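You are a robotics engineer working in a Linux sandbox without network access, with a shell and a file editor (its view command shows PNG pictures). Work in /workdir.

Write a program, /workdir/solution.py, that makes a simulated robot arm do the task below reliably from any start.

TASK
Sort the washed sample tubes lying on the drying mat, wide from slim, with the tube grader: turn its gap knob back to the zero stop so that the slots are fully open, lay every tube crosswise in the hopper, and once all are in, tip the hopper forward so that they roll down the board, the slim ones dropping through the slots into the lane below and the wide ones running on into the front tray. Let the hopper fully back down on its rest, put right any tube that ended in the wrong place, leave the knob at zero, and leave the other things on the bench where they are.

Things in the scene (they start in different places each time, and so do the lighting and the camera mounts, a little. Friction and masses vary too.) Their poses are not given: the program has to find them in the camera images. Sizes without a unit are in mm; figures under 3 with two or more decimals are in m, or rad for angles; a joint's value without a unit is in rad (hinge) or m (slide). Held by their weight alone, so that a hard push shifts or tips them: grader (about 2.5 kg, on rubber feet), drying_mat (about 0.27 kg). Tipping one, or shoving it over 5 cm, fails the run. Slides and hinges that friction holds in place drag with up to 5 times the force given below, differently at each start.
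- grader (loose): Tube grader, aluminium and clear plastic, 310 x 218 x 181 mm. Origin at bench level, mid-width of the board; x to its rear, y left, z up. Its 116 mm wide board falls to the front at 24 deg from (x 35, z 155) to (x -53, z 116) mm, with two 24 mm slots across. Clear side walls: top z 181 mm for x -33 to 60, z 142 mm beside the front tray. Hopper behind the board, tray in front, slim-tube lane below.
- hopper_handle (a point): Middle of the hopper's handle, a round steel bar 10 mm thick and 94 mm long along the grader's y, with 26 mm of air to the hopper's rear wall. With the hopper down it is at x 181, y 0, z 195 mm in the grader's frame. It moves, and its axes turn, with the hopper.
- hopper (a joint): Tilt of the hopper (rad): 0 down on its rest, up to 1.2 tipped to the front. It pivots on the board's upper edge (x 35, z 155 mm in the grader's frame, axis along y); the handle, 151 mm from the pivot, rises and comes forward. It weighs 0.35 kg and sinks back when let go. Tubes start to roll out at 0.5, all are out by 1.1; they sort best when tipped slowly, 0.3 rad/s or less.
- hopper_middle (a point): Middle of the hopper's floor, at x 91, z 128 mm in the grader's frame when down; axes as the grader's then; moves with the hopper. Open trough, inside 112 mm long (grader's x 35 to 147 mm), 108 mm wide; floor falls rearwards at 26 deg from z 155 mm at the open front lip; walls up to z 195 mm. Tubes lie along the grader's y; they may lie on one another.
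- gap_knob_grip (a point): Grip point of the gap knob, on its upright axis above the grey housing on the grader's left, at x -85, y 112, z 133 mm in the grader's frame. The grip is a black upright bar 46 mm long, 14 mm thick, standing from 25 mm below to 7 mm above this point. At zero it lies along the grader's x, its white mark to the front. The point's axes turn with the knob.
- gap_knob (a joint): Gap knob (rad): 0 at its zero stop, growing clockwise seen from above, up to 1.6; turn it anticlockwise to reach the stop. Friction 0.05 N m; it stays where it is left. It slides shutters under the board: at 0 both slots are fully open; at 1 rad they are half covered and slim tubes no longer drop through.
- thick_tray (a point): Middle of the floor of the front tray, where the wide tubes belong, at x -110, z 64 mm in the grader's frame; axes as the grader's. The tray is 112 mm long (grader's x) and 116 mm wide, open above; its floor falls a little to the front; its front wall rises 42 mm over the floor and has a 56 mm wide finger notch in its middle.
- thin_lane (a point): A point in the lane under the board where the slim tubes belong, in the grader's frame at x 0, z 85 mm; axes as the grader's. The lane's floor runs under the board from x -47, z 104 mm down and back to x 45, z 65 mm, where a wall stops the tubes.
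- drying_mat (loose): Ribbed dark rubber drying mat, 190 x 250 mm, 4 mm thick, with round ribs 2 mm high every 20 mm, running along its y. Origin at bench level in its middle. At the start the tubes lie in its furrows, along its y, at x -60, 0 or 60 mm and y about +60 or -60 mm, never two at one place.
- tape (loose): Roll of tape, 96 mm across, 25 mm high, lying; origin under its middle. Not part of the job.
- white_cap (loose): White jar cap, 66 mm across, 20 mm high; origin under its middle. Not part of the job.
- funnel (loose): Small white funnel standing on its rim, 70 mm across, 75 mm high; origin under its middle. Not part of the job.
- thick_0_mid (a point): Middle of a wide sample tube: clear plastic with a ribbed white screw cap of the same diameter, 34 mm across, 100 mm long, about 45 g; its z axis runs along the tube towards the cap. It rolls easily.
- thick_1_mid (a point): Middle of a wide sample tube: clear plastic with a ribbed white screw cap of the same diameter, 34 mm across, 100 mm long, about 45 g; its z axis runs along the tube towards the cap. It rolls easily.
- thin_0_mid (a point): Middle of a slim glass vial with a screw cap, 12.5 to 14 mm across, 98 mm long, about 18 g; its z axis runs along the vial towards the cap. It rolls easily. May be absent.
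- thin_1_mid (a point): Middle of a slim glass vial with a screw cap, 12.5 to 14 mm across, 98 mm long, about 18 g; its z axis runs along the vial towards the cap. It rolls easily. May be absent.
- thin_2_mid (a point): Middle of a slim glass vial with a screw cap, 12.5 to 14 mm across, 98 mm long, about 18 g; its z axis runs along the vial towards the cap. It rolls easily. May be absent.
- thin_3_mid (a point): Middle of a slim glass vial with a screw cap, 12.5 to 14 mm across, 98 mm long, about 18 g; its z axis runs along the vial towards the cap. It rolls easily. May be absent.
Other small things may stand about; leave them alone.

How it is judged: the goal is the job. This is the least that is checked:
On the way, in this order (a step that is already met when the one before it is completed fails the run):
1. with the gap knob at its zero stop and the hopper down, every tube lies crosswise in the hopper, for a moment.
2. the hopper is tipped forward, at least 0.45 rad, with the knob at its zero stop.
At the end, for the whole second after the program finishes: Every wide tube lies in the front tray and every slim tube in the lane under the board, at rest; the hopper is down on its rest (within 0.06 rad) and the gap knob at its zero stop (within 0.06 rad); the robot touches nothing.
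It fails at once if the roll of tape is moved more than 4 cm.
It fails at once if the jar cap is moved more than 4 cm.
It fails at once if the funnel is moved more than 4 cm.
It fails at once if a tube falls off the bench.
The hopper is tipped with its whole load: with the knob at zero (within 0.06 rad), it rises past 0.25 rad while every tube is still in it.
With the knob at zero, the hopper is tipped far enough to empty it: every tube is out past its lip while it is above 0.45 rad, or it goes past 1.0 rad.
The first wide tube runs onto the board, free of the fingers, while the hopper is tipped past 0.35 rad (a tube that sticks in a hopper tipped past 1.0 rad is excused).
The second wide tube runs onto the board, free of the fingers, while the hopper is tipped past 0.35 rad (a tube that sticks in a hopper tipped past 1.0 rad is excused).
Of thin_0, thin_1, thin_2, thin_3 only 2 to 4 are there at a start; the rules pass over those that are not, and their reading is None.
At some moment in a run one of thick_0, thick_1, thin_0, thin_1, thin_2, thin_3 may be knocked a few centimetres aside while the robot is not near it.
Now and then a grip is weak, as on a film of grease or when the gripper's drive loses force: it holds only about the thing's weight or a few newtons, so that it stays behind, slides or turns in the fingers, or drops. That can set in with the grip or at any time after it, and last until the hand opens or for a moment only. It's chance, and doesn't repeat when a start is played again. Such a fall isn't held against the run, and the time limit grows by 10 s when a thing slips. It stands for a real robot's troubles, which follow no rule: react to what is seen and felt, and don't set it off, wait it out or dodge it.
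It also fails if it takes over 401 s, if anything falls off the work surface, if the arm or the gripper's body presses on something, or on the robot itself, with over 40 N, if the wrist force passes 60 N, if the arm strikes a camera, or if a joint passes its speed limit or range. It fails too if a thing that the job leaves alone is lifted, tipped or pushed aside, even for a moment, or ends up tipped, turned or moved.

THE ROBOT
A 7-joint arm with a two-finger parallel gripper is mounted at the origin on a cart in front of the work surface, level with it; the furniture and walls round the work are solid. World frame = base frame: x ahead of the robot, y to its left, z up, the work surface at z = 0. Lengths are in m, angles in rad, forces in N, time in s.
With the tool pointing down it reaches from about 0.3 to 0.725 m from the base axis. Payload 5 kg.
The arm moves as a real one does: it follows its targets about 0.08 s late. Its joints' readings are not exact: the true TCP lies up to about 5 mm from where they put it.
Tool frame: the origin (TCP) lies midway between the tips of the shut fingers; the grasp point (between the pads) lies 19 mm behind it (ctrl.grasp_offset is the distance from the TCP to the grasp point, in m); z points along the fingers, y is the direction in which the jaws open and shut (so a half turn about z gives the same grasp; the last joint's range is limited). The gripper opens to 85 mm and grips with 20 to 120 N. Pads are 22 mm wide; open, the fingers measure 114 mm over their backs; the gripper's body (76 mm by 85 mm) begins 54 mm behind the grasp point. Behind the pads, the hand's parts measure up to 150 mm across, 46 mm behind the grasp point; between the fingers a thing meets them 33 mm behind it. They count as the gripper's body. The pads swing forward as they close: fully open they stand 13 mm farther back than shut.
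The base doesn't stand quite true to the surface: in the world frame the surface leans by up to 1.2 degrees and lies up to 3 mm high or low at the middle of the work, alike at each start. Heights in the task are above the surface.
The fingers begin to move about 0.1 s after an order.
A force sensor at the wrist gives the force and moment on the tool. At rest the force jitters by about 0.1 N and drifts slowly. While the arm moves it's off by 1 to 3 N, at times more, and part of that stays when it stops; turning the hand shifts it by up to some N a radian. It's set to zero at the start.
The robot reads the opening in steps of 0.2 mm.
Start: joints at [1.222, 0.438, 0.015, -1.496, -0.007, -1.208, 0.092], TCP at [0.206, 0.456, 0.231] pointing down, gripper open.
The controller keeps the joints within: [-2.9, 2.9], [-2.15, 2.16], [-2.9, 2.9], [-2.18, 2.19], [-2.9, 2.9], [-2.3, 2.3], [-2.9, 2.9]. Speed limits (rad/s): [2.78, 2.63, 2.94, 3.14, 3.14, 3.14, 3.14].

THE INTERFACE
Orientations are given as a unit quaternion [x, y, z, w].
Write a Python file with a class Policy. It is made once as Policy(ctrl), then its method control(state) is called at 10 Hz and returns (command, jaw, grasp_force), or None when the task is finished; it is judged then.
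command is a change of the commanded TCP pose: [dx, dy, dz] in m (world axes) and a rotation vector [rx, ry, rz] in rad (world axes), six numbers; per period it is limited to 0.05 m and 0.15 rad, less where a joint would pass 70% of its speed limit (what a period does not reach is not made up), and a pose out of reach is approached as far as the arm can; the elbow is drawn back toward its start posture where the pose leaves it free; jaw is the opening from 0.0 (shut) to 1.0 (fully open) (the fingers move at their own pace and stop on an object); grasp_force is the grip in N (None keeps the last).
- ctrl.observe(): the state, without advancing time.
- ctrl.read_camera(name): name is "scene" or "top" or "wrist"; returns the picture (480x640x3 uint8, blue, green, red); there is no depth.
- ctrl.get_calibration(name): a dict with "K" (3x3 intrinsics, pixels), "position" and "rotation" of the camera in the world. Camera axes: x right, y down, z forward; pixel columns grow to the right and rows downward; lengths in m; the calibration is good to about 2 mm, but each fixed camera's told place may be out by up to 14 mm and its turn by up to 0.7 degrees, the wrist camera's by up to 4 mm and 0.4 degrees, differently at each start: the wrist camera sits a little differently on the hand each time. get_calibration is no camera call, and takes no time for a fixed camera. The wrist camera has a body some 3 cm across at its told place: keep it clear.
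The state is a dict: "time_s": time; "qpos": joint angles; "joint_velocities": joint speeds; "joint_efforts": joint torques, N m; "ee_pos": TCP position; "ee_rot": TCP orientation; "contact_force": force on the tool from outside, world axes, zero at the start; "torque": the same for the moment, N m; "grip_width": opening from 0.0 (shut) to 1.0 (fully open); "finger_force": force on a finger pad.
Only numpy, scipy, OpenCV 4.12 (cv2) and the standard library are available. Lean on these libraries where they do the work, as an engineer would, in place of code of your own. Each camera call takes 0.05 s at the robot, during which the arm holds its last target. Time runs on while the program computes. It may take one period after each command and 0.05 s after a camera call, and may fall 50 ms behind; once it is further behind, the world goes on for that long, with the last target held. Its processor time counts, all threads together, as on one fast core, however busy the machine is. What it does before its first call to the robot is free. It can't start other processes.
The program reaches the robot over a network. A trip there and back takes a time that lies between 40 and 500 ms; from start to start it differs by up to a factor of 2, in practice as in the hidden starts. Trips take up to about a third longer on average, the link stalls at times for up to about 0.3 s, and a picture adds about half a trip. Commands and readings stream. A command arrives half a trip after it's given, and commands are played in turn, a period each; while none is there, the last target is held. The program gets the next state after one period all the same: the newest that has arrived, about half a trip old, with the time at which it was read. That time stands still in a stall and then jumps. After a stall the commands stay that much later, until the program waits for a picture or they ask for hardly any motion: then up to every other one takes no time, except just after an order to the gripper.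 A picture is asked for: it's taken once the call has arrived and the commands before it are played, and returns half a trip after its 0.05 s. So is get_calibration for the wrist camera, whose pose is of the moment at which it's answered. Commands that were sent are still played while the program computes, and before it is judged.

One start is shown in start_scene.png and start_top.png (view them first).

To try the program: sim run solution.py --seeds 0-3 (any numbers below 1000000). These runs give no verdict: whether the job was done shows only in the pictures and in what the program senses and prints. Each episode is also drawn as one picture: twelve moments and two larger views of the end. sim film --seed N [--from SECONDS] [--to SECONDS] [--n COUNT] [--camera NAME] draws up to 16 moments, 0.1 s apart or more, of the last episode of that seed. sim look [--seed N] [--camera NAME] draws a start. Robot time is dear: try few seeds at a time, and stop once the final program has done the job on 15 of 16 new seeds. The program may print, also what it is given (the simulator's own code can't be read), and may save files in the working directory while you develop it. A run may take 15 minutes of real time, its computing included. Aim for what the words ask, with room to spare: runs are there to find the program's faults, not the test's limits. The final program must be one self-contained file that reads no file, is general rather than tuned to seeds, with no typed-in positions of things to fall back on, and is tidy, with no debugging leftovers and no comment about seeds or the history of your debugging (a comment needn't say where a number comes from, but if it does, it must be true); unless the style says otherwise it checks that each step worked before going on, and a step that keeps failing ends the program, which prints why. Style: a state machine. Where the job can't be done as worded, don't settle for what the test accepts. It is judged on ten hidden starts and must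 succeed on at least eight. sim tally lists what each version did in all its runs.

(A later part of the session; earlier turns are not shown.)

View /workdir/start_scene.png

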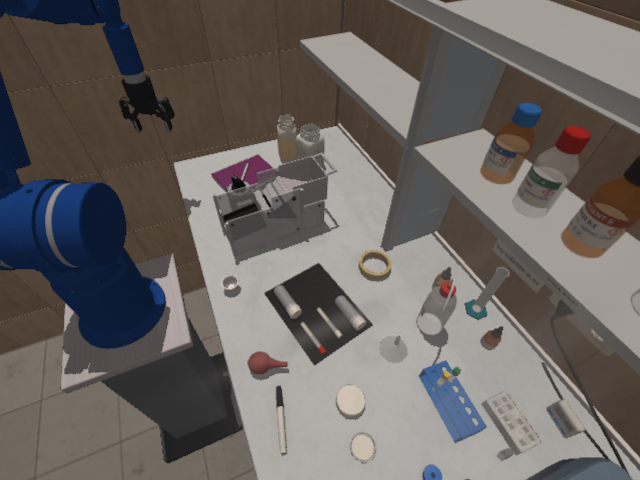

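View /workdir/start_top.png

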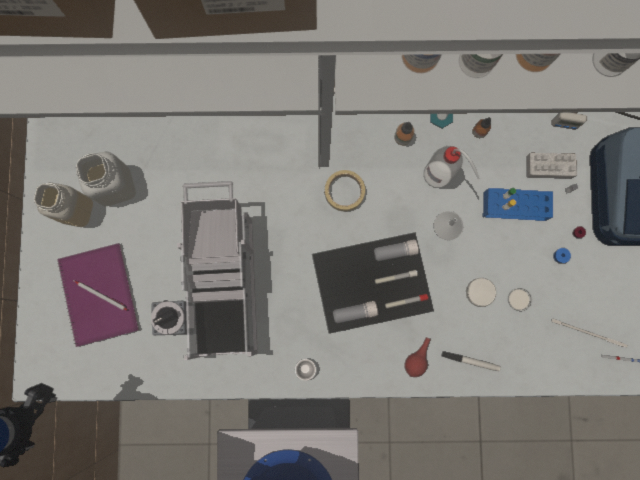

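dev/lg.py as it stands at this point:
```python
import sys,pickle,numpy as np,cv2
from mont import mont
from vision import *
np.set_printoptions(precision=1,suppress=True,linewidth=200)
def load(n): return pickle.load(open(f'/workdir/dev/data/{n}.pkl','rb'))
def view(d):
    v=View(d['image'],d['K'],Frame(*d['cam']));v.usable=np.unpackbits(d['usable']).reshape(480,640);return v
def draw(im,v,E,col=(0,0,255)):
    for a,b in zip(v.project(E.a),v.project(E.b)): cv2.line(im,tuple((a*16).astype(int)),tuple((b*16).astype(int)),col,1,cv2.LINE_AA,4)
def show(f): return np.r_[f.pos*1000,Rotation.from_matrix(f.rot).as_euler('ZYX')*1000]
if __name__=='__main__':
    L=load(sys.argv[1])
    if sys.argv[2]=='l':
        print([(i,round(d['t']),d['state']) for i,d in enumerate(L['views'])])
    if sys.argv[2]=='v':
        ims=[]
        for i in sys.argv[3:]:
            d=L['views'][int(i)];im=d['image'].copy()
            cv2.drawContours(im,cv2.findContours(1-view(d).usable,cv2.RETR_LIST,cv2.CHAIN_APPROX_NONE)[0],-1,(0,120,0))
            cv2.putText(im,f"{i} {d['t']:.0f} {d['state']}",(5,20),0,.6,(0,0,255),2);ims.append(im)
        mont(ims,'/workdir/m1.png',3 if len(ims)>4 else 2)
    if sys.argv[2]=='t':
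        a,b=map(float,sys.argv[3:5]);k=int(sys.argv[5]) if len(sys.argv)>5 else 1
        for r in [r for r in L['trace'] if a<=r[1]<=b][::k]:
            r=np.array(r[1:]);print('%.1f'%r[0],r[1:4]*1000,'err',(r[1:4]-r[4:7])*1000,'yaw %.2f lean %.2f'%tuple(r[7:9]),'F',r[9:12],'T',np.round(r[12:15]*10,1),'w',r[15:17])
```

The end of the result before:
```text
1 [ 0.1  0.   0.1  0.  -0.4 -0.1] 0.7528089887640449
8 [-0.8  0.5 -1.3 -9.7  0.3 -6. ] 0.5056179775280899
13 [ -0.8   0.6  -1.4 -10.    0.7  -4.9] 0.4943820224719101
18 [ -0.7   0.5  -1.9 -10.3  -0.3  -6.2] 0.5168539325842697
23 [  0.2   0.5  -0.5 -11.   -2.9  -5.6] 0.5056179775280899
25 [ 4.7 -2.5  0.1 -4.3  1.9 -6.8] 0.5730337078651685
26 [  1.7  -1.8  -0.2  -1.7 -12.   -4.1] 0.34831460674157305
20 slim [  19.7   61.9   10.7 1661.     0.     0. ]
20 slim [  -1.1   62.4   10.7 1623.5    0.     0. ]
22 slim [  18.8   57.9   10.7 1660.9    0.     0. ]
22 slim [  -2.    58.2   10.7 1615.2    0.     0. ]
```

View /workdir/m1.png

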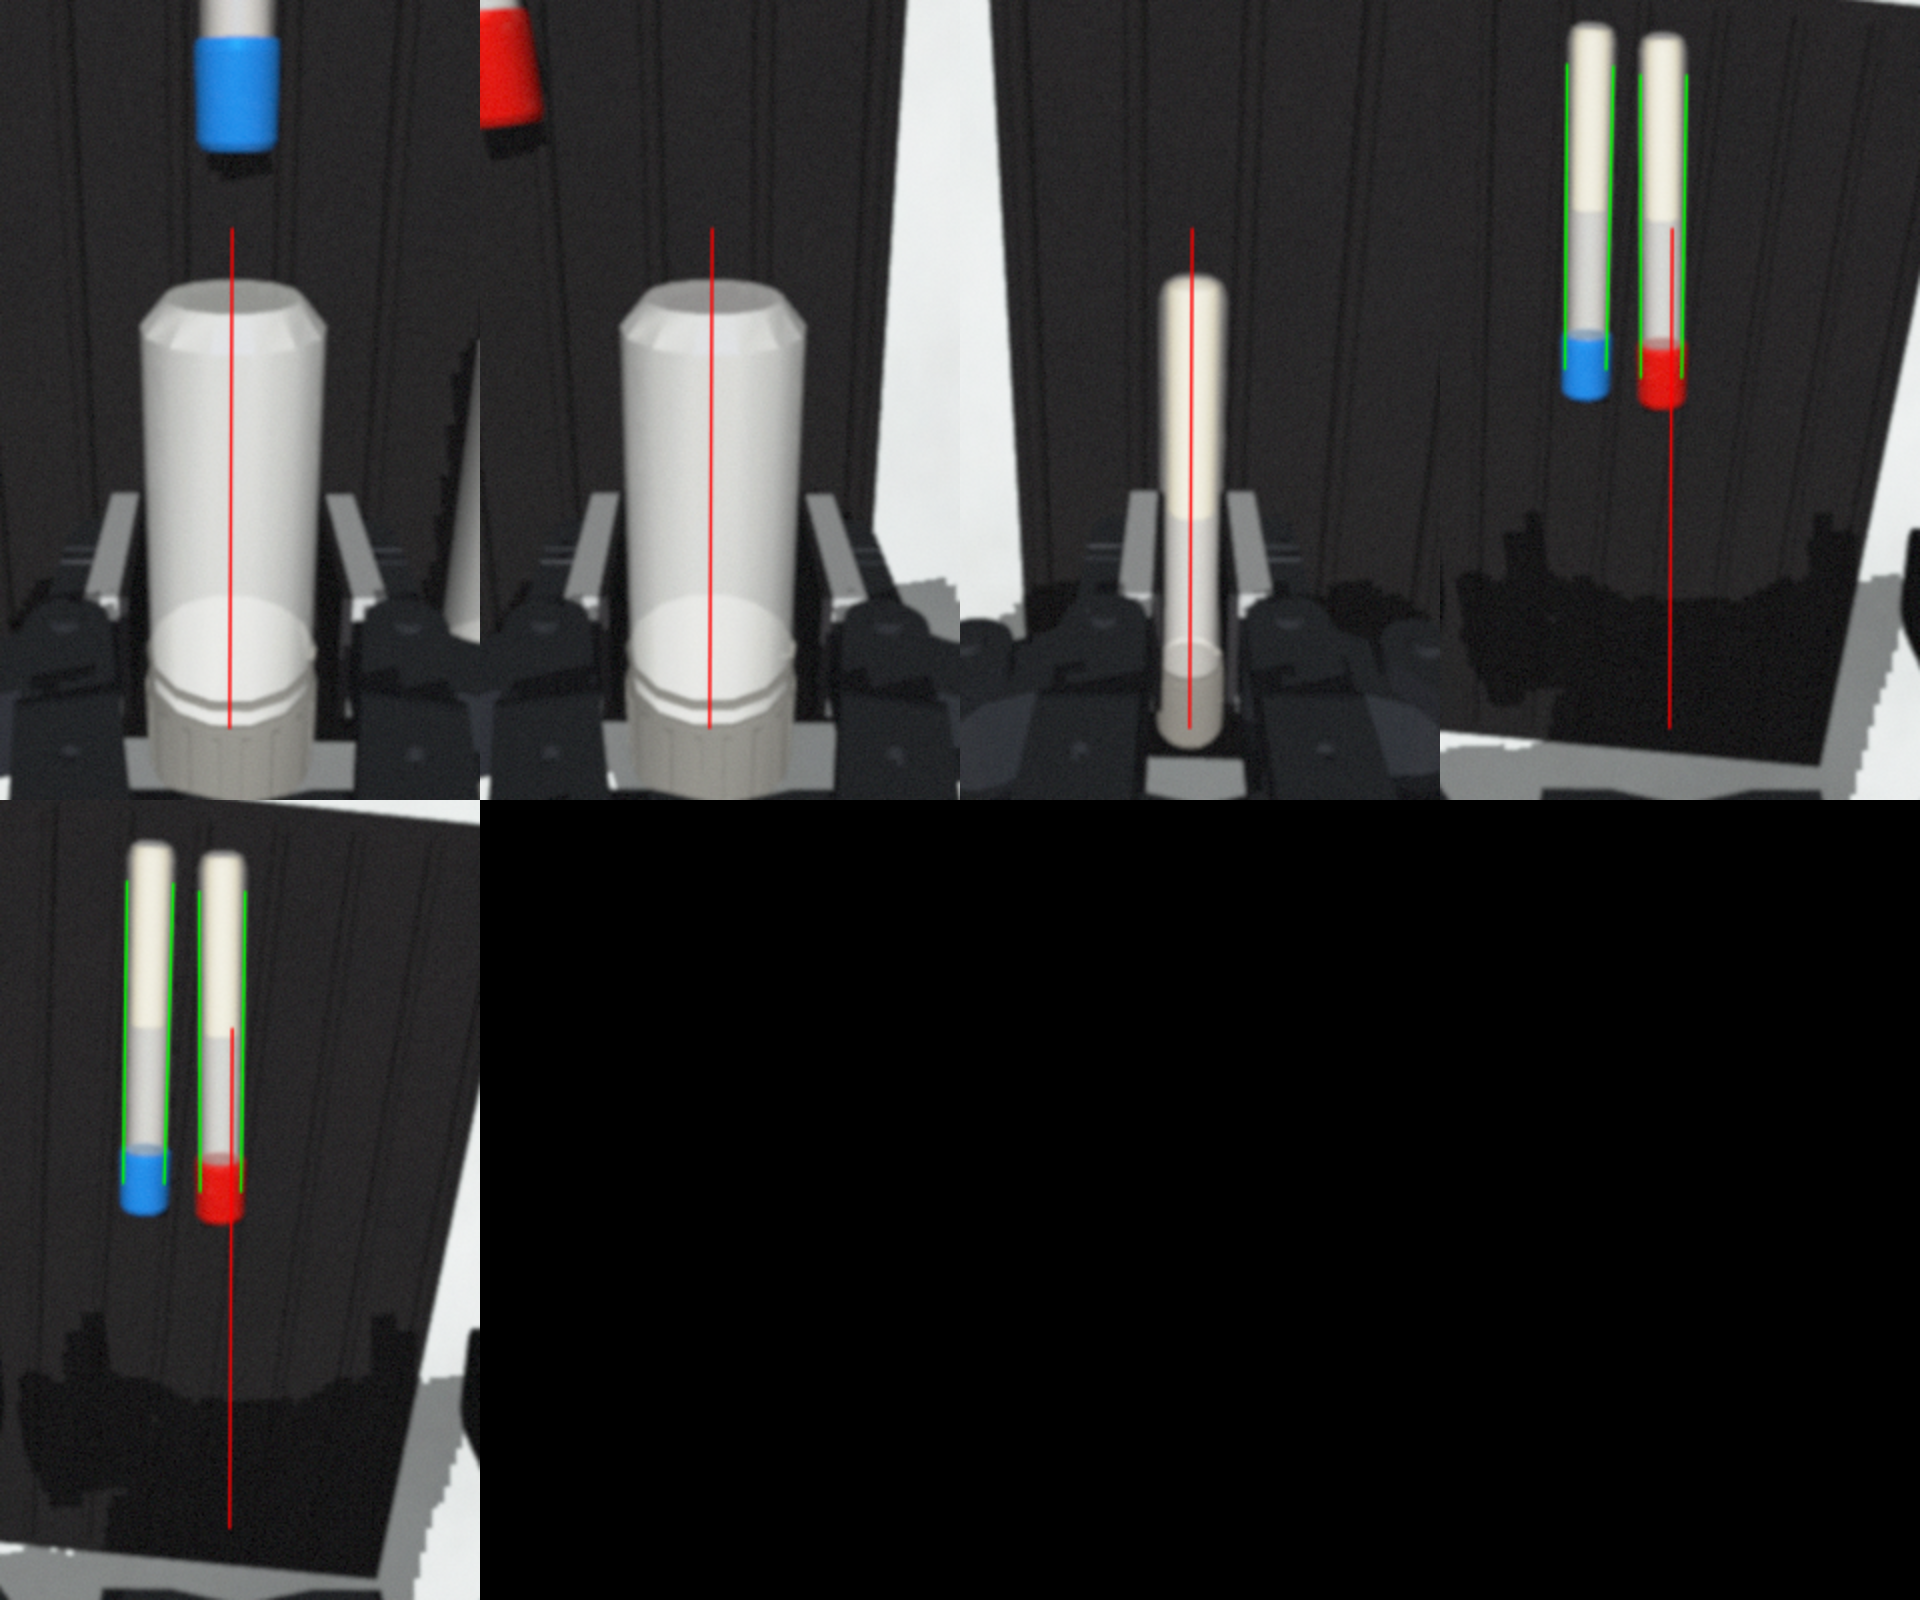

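```bash
cd /workdir/dev; cat > bench.py <<'E'
_P2=Policy
class Policy(_P2):
    def measure_grader(self):
        self.home=self.arm.pose.copy(); self.spots=[]
        yield from self.arm.move(self.raised(0.29), hand_pose([0.42,0.1,0.3],1.57))
        return State.CHOOSE_TUBE
    def choose_tube(self):
        r=yield from super().choose_tube()
        if len(self.spots)>=1:
            tubes=find_tubes(view_last(self),self.surface,MAT_HALF,ALL_YAWS); self.tube=min(tubes,key=lambda t:RADIUS[t.kind])
        return r
    def load_tube(self):
        arm=self.arm; n=len(self.spots); k=self.tube.kind
        x,y,a=[(-0.135,0.03,0.1),(-0.185,0.02,-0.15),(-0.06,0.16,-1.5)][n]
        P=lambda z: hand_pose(self.mat([x,y,z]),self.mat.yaw+np.pi/2+a)
        yield from arm.go(self.raised(0.08),P(0.08),P(0.035))
        yield from arm.feel(P(RADIUS[k]-self.grasp.depth+0.002),0.02)
        yield from arm.grip(2*RADIUS[k]+0.006); yield from arm.move(P(0.1)); self.spots.append((x,y,a)); self.tries.clear()
        if n<2: return State.CHOOSE_TUBE
        yield from arm.move(self.raised(0.3)); arm.opening=MAX_OPENING
        yield from arm.go(hand_pose([0.42,0.1,0.3],1.57),np.r_[self.home[:2],0.3,self.home[3:]],self.home)
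        arm.fixed_view('top'); arm.fixed_view('scene')
        yield from arm.move(self.raised(0.3), hand_pose([0.42,0.1,0.3],1.57))
        for (x,y,a) in self.spots:
            yaw=self.mat.yaw+np.pi/2+a if abs(a)<1 else self.mat.yaw+np.pi/2+a
            for z in ((0.24,0.085) if abs(a)<1 else (0.24,)):
                yield from arm.go(hand_pose(self.mat([x,y,z])-0.045*np.array([np.cos(yaw),np.sin(yaw),0]),yaw),tolerance=0.002); arm.wrist_view()
            yield from arm.move(self.raised(0.24))
        return State.DONE
def view_last(s):
    d=s.log['views'][-1]; return View(d['image'],d['K'],Frame(*d['cam']))
E
cat vision.py policy.py tail.py bench.py > run.py; cd ..; time sim run dev/run.py --seeds 5-6 | grep -v mat
```

```text
seed 5: ran (114.02 s, 4.17 s of it while the program computed)
  peaks (forces smoothed over 0.04 s; joint_speed as a share of its limit): {'wrist_N': 42.16, 'joint_speed': 0.42}
  printed:
       0.4 s  SURVEY
       0.4 s  MEASURE_GRADER
      10.4 s  tube [-0.47  3.01 -0.  ] [ 0.   0.   8.  45.   6.5]
    log 9b27d397
      15.5 s  grip 32.42142857142857 [-5.37  3.07 18.21]
      16.1 s  overhang -2.25 0.8991504907608032
      31.3 s  tube [-0.98 -1.24  0.  ] [ 0.   0.   3.8 29.   9. ]
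      40.3 s  height error -0.9
      48.1 s  tube [-1.25 -0.1   0.  ] [ 0.   0.   3.8 29.   9. ]
      52.6 s  grip 10.382142857142854 [-1.26  0.5  10.16]
      53.2 s  overhang 0.0 1.4165219068527222
      68.8 s  tube [ 0.5   0.06 -0.  ] [ 0.   0.   3.8 29.   9. ]
      73.3 s  grip 10.382142857142854 [-5.63  0.56 13.08]
      74.0 s  overhang -2.0 1.5215535163879395
    log 9b27d397
seed 6: ran (96.92 s, 3.12 s of it while the program computed)
  peaks (forces smoothed over 0.04 s; joint_speed as a share of its limit): {'wrist_N': 27.87, 'joint_speed': 0.41}
  printed:
       0.1 s  SURVEY
       0.1 s  MEASURE_GRADER
       9.4 s  tube [-2.75 -0.05 -0.  ] [ 0.   0.   8.  45.   6.5]
    log 4d30f55e
      14.4 s  grip 32.42142857142857 [-6.42  3.02 18.37]
      14.9 s  overhang 0.0 0.7505136728286743
      29.2 s  tube [-1.99 -1.44  0.  ] [ 0.   0.   3.8 29.   9. ]
      35.8 s  height error 0.7
      38.8 s  grip 10.200000000000001 [-1.26  0.9   8.46]
      39.2 s  overhang 0.0 1.158986210823059
      54.3 s  tube [-9.99 -0.75  0.  ] [ 0.   0.   3.8 29.   9. ]
      58.6 s  grip 10.200000000000001 [-1.63  0.45 10.  ]
      59.1 s  overhang 7.0 0.24077428877353668
    log 4d30f55e
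seed 5 drawn, picture: /workdir/pics/film_13_5.png
seed 6 drawn, picture: /workdir/pics/film_13_6.png
2 run

real	2m3.958s
user	0m0.036s
sys	0m0.004s
```

```bash
cd /workdir/dev; cp data/9b27d397.pkl data/bench5.pkl; cp data/4d30f55e.pkl data/bench6.pkl; python3 lg.py bench5 l;python3 lg.py bench6 l; python3 lg.py bench5 t 38 43 2; python3 lg.py bench5 t 50.5 53.5 2; python3 lg.py bench5 v -7 -5 -4 -3 -2 -1; cp ../m1.png ../m2.png;  python3 lg.py bench6 v -7 -5 -4 -3 -2 -1 7 8 9
```

View /workdir/m2.png

View /workdir/m1.png

```text
[(0, 0, 'SURVEY'), (1, 7, 'CHOOSE_TUBE'), (2, 10, 'PICK_TUBE'), (3, 16, 'PICK_TUBE'), (4, 28, 'CHOOSE_TUBE'), (5, 31, 'PICK_TUBE'), (6, 45, 'CHOOSE_TUBE'), (7, 48, 'PICK_TUBE'), (8, 53, 'PICK_TUBE'), (9, 65, 'CHOOSE_TUBE'), (10, 69, 'PICK_TUBE'), (11, 74, 'PICK_TUBE'), (12, 90, 'LOAD_TUBE'), (13, 90, 'LOAD_TUBE'), (14, 97, 'LOAD_TUBE'), (15, 100, 'LOAD_TUBE'), (16, 104, 'LOAD_TUBE'), (17, 107, 'LOAD_TUBE'), (18, 112, 'LOAD_TUBE')]
[(0, 0, 'SURVEY'), (1, 7, 'CHOOSE_TUBE'), (2, 9, 'PICK_TUBE'), (3, 15, 'PICK_TUBE'), (4, 26, 'CHOOSE_TUBE'), (5, 29, 'PICK_TUBE'), (6, 39, 'PICK_TUBE'), (7, 51, 'CHOOSE_TUBE'), (8, 54, 'PICK_TUBE'), (9, 59, 'PICK_TUBE'), (10, 74, 'LOAD_TUBE'), (11, 74, 'LOAD_TUBE'), (12, 82, 'LOAD_TUBE'), (13, 84, 'LOAD_TUBE'), (14, 87, 'LOAD_TUBE'), (15, 90, 'LOAD_TUBE'), (16, 95, 'LOAD_TUBE')]
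38.0 [ 438.  -129.2    8.9] err [ 0.4 -0.1  2.3] yaw 1.37 lean 0.00 F [ 0.2 -0.4  0.3] T [-0.3 -0.2  0.2] w [29.  0.]
38.2 [ 438.  -129.2    8.5] err [ 0.4 -0.1  2.5] yaw 1.37 lean 0.00 F [ 0.1 -0.2  0.1] T [-0.3 -0.3  0.2] w [29.  0.]
38.4 [ 438.  -129.2    7.8] err [ 0.5 -0.1  2.4] yaw 1.37 lean 0.00 F [ 0.4 -0.3 -0.2] T [-0.4 -0.2  0.1] w [29.  0.]
38.6 [ 438.1 -129.2    7.2] err [ 0.5 -0.1  2.4] yaw 1.37 lean 0.00 F [ 0.3 -0.9 -0.3] T [-0.4 -0.1  0.3] w [29.  0.]
38.8 [ 438.2 -129.2    6.7] err [ 0.6 -0.1  2.5] yaw 1.37 lean 0.00 F [-0.1 -0.5 -0.3] T [-0.3 -0.1  0.3] w [29.  0.]
39.0 [ 438.2 -129.2    6.1] err [ 0.7 -0.1  2.5] yaw 1.37 lean 0.00 F [-0.  -0.3 -0.3] T [-0.2 -0.1  0.2] w [29.  0.]
39.2 [ 438.3 -129.2    5.4] err [ 0.7 -0.1  2.4] yaw 1.37 lean 0.00 F [-0.  -0.5  0.1] T [-0.3 -0.   0.1] w [29.  0.]
39.4 [ 438.4 -129.2    4.9] err [ 0.8 -0.1  2.5] yaw 1.37 lean 0.00 F [-0.  -0.4  0.2] T [-0.3 -0.1  0.1] w [29.  0.]
39.6 [ 438.4 -129.3    4.3] err [ 0.9 -0.2  2.5] yaw 1.37 lean 0.00 F [-0.4  0.3  7. ] T [ 0.4 -0.1  0.3] w [29.   3.4]
39.8 [ 438.6 -129.3    4.1] err [ 1.  -0.2 -4.7] yaw 1.37 lean 0.00 F [-2.9  1.8 19.9] T [3.4 1.6 0.4] w [29.   9.9]
40.0 [ 438.6 -129.4    3.9] err [  1.1  -0.3 -11.9] yaw 1.37 lean 0.00 F [-4.8  3.8 34.3] T [6.6 3.1 0.5] w [29.  17.1]
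40.2 [ 438.6 -129.4    3.8] err [  1.1  -0.3 -12. ] yaw 1.37 lean 0.00 F [-5.5  4.7 41.6] T [8.7 4.1 0.7] w [29.  20.8]
40.4 [ 436.9 -128.7    6.3] err [-0.7  0.5 -8.9] yaw 1.37 lean 0.00 F [-0.2 -1.3  0.1] T [-0.6  0.2  0.4] w [29.  0.]
40.6 [ 437.1 -127.1   13.9] err [-0.5  2.  -1.8] yaw 1.37 lean 0.00 F [0.1 0.  0.3] T [-0.3 -0.3  0.2] w [29.  0.]
40.8 [ 437.  -126.8   14.8] err [-0.6  2.3 -1. ] yaw 1.37 lean 0.00 F [ 0.  -0.3  0.2] T [-0.2 -0.1  0.1] w [29.  0.]
41.0 [ 437.8 -128.5   15.4] err [ 0.2  0.6 -1.3] yaw 1.37 lean 0.00 F [ 0.4 -1.   0.4] T [-0.5  0.   0.4] w [29.  0.]
41.2 [ 437.1 -128.5   15.5] err [ -0.4   0.6 -14.2] yaw 1.37 lean 0.00 F [ 0.2 -0.2  0.3] T [-0.2  0.   0.2] w [29.  0.]
41.4 [ 437.5 -128.5   16.2] err [ -0.1   0.6 -49.2] yaw 1.37 lean 0.00 F [ 0.  -0.3  0.7] T [-0.2 -0.1  0.1] w [29.  0.]
41.6 [ 437.8 -128.    21.7] err [  0.2   1.1 -91.5] yaw 1.37 lean 0.00 F [ 0.6 -0.8 -0.6] T [-0.2 -0.6  0.2] w [29.  0.]
41.8 [ 436.  -128.3   45.2] err [  -1.6    0.8 -116.7] yaw 1.37 lean 0.00 F [ 0.7 -0.4 -1. ] T [-0.4  0.1  0.2] w [29.  0.]
42.0 [ 437.1 -128.4   86.2] err [  -0.5    0.7 -119.6] yaw 1.37 lean 0.00 F [-0.2 -1.1  0.6] T [-0.3  0.1  0.1] w [29.  0.]
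42.2 [ 437.8 -128.6  142.2] err [  0.2   0.5 -88. ] yaw 1.37 lean 0.00 F [-0.4 -1.5 -0.2] T [-0.2 -0.2  0.1] w [29.  0.]
42.4 [ 437.7 -129.   188. ] err [  0.1   0.1 -47. ] yaw 1.37 lean 0.00 F [ 1.5  0.4 -1.7] T [-0.1 -0.3  0.3] w [29.  0.]
42.5 [ 437.9 -129.6  210.4] err [ -1.8   3.3 -24.8] yaw 1.37 lean 0.00 F [-1.1 -0.7  0.3] T [-0.3  0.   0.1] w [29.  0.]
42.8 [ 437.5 -129.2  236.1] err [-12.9  22.5   0.3] yaw 1.37 lean 0.00 F [-0.5 -0.   0.2] T [-0.   0.1  0.1] w [29.  0.]
43.0 [ 437.7 -128.8  236.1] err [-30.1  53.   -0.9] yaw 1.38 lean 0.00 F [-0.5  0.6 -0.5] T [ 0.  -0.2  0.1] w [33.7  0. ]
50.6 [ 437.4 -130.1   28.9] err [-0.  -0.3  6.6] yaw 1.36 lean 0.00 F [-0.  -0.4  0.2] T [-0.4 -0.   0.2] w [29.  0.]
50.8 [ 437.5 -129.3   28.8] err [ 0.1  0.5 12.3] yaw 1.36 lean 0.00 F [ 0.2 -0.3  0.1] T [-0.1 -0.2  0.1] w [29.  0.]
51.0 [ 438.6 -129.5   24.7] err [ 1.1  0.2 14. ] yaw 1.36 lean 0.00 F [-0.4 -0.4 -0. ] T [-0.2 -0.   0.3] w [29.  0.]
51.1 [ 437.4 -129.4   19. ] err [-0.1  0.4 11.3] yaw 1.36 lean 0.00 F [-0.2 -0.8  1. ] T [-0.3 -0.   0.3] w [29.  0.]
51.3 [ 437.5 -129.6   13.4] err [0.1 0.2 5.8] yaw 1.36 lean 0.00 F [-0.3  0.4  0.2] T [-0.2  0.   0.2] w [29.  0.]
51.5 [ 437.1 -129.6    8.5] err [-0.4  0.2  0.8] yaw 1.36 lean 0.00 F [-0.4  0.2 -0.3] T [-0.2  0.2  0.1] w [29.  0.]
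51.8 [ 437.2 -129.4    8. ] err [-0.3  0.3  0.3] yaw 1.36 lean 0.00 F [-0.1 -0.   0.1] T [-0. -0.  0.] w [29.  0.]
52.0 [ 437.1 -129.3    7.9] err [-0.3  0.4  0.2] yaw 1.36 lean 0.00 F [-0.1 -0.1  0. ] T [-0.1  0.1  0. ] w [29.  0.]
52.1 [ 437.1 -129.2    7.9] err [-0.3  0.6  0.2] yaw 1.36 lean 0.00 F [-0.3  0.1  0.2] T [ 0.   0.2 -0. ] w [29.  0.]
52.4 [ 437.1 -129.     7.9] err [-0.3  0.7  0.2] yaw 1.36 lean 0.00 F [-0.4  0.1  1.2] T [-0.1  0.2  0.1] w [12.  3.]
52.6 [ 437.2 -129.1    7.9] err [-0.3  0.7  0.2] yaw 1.36 lean 0.00 F [-1.2  0.3 10.4] T [1.3 2.2 0.1] w [10.4 42. ]
53.3 [ 437.2 -129.     7.9] err [-0.3  0.8 -0.1] yaw 1.36 lean 0.00 F [-1.6 -3.3 10.9] T [-6.1  2.9  0.1] w [10.4 42. ]
```

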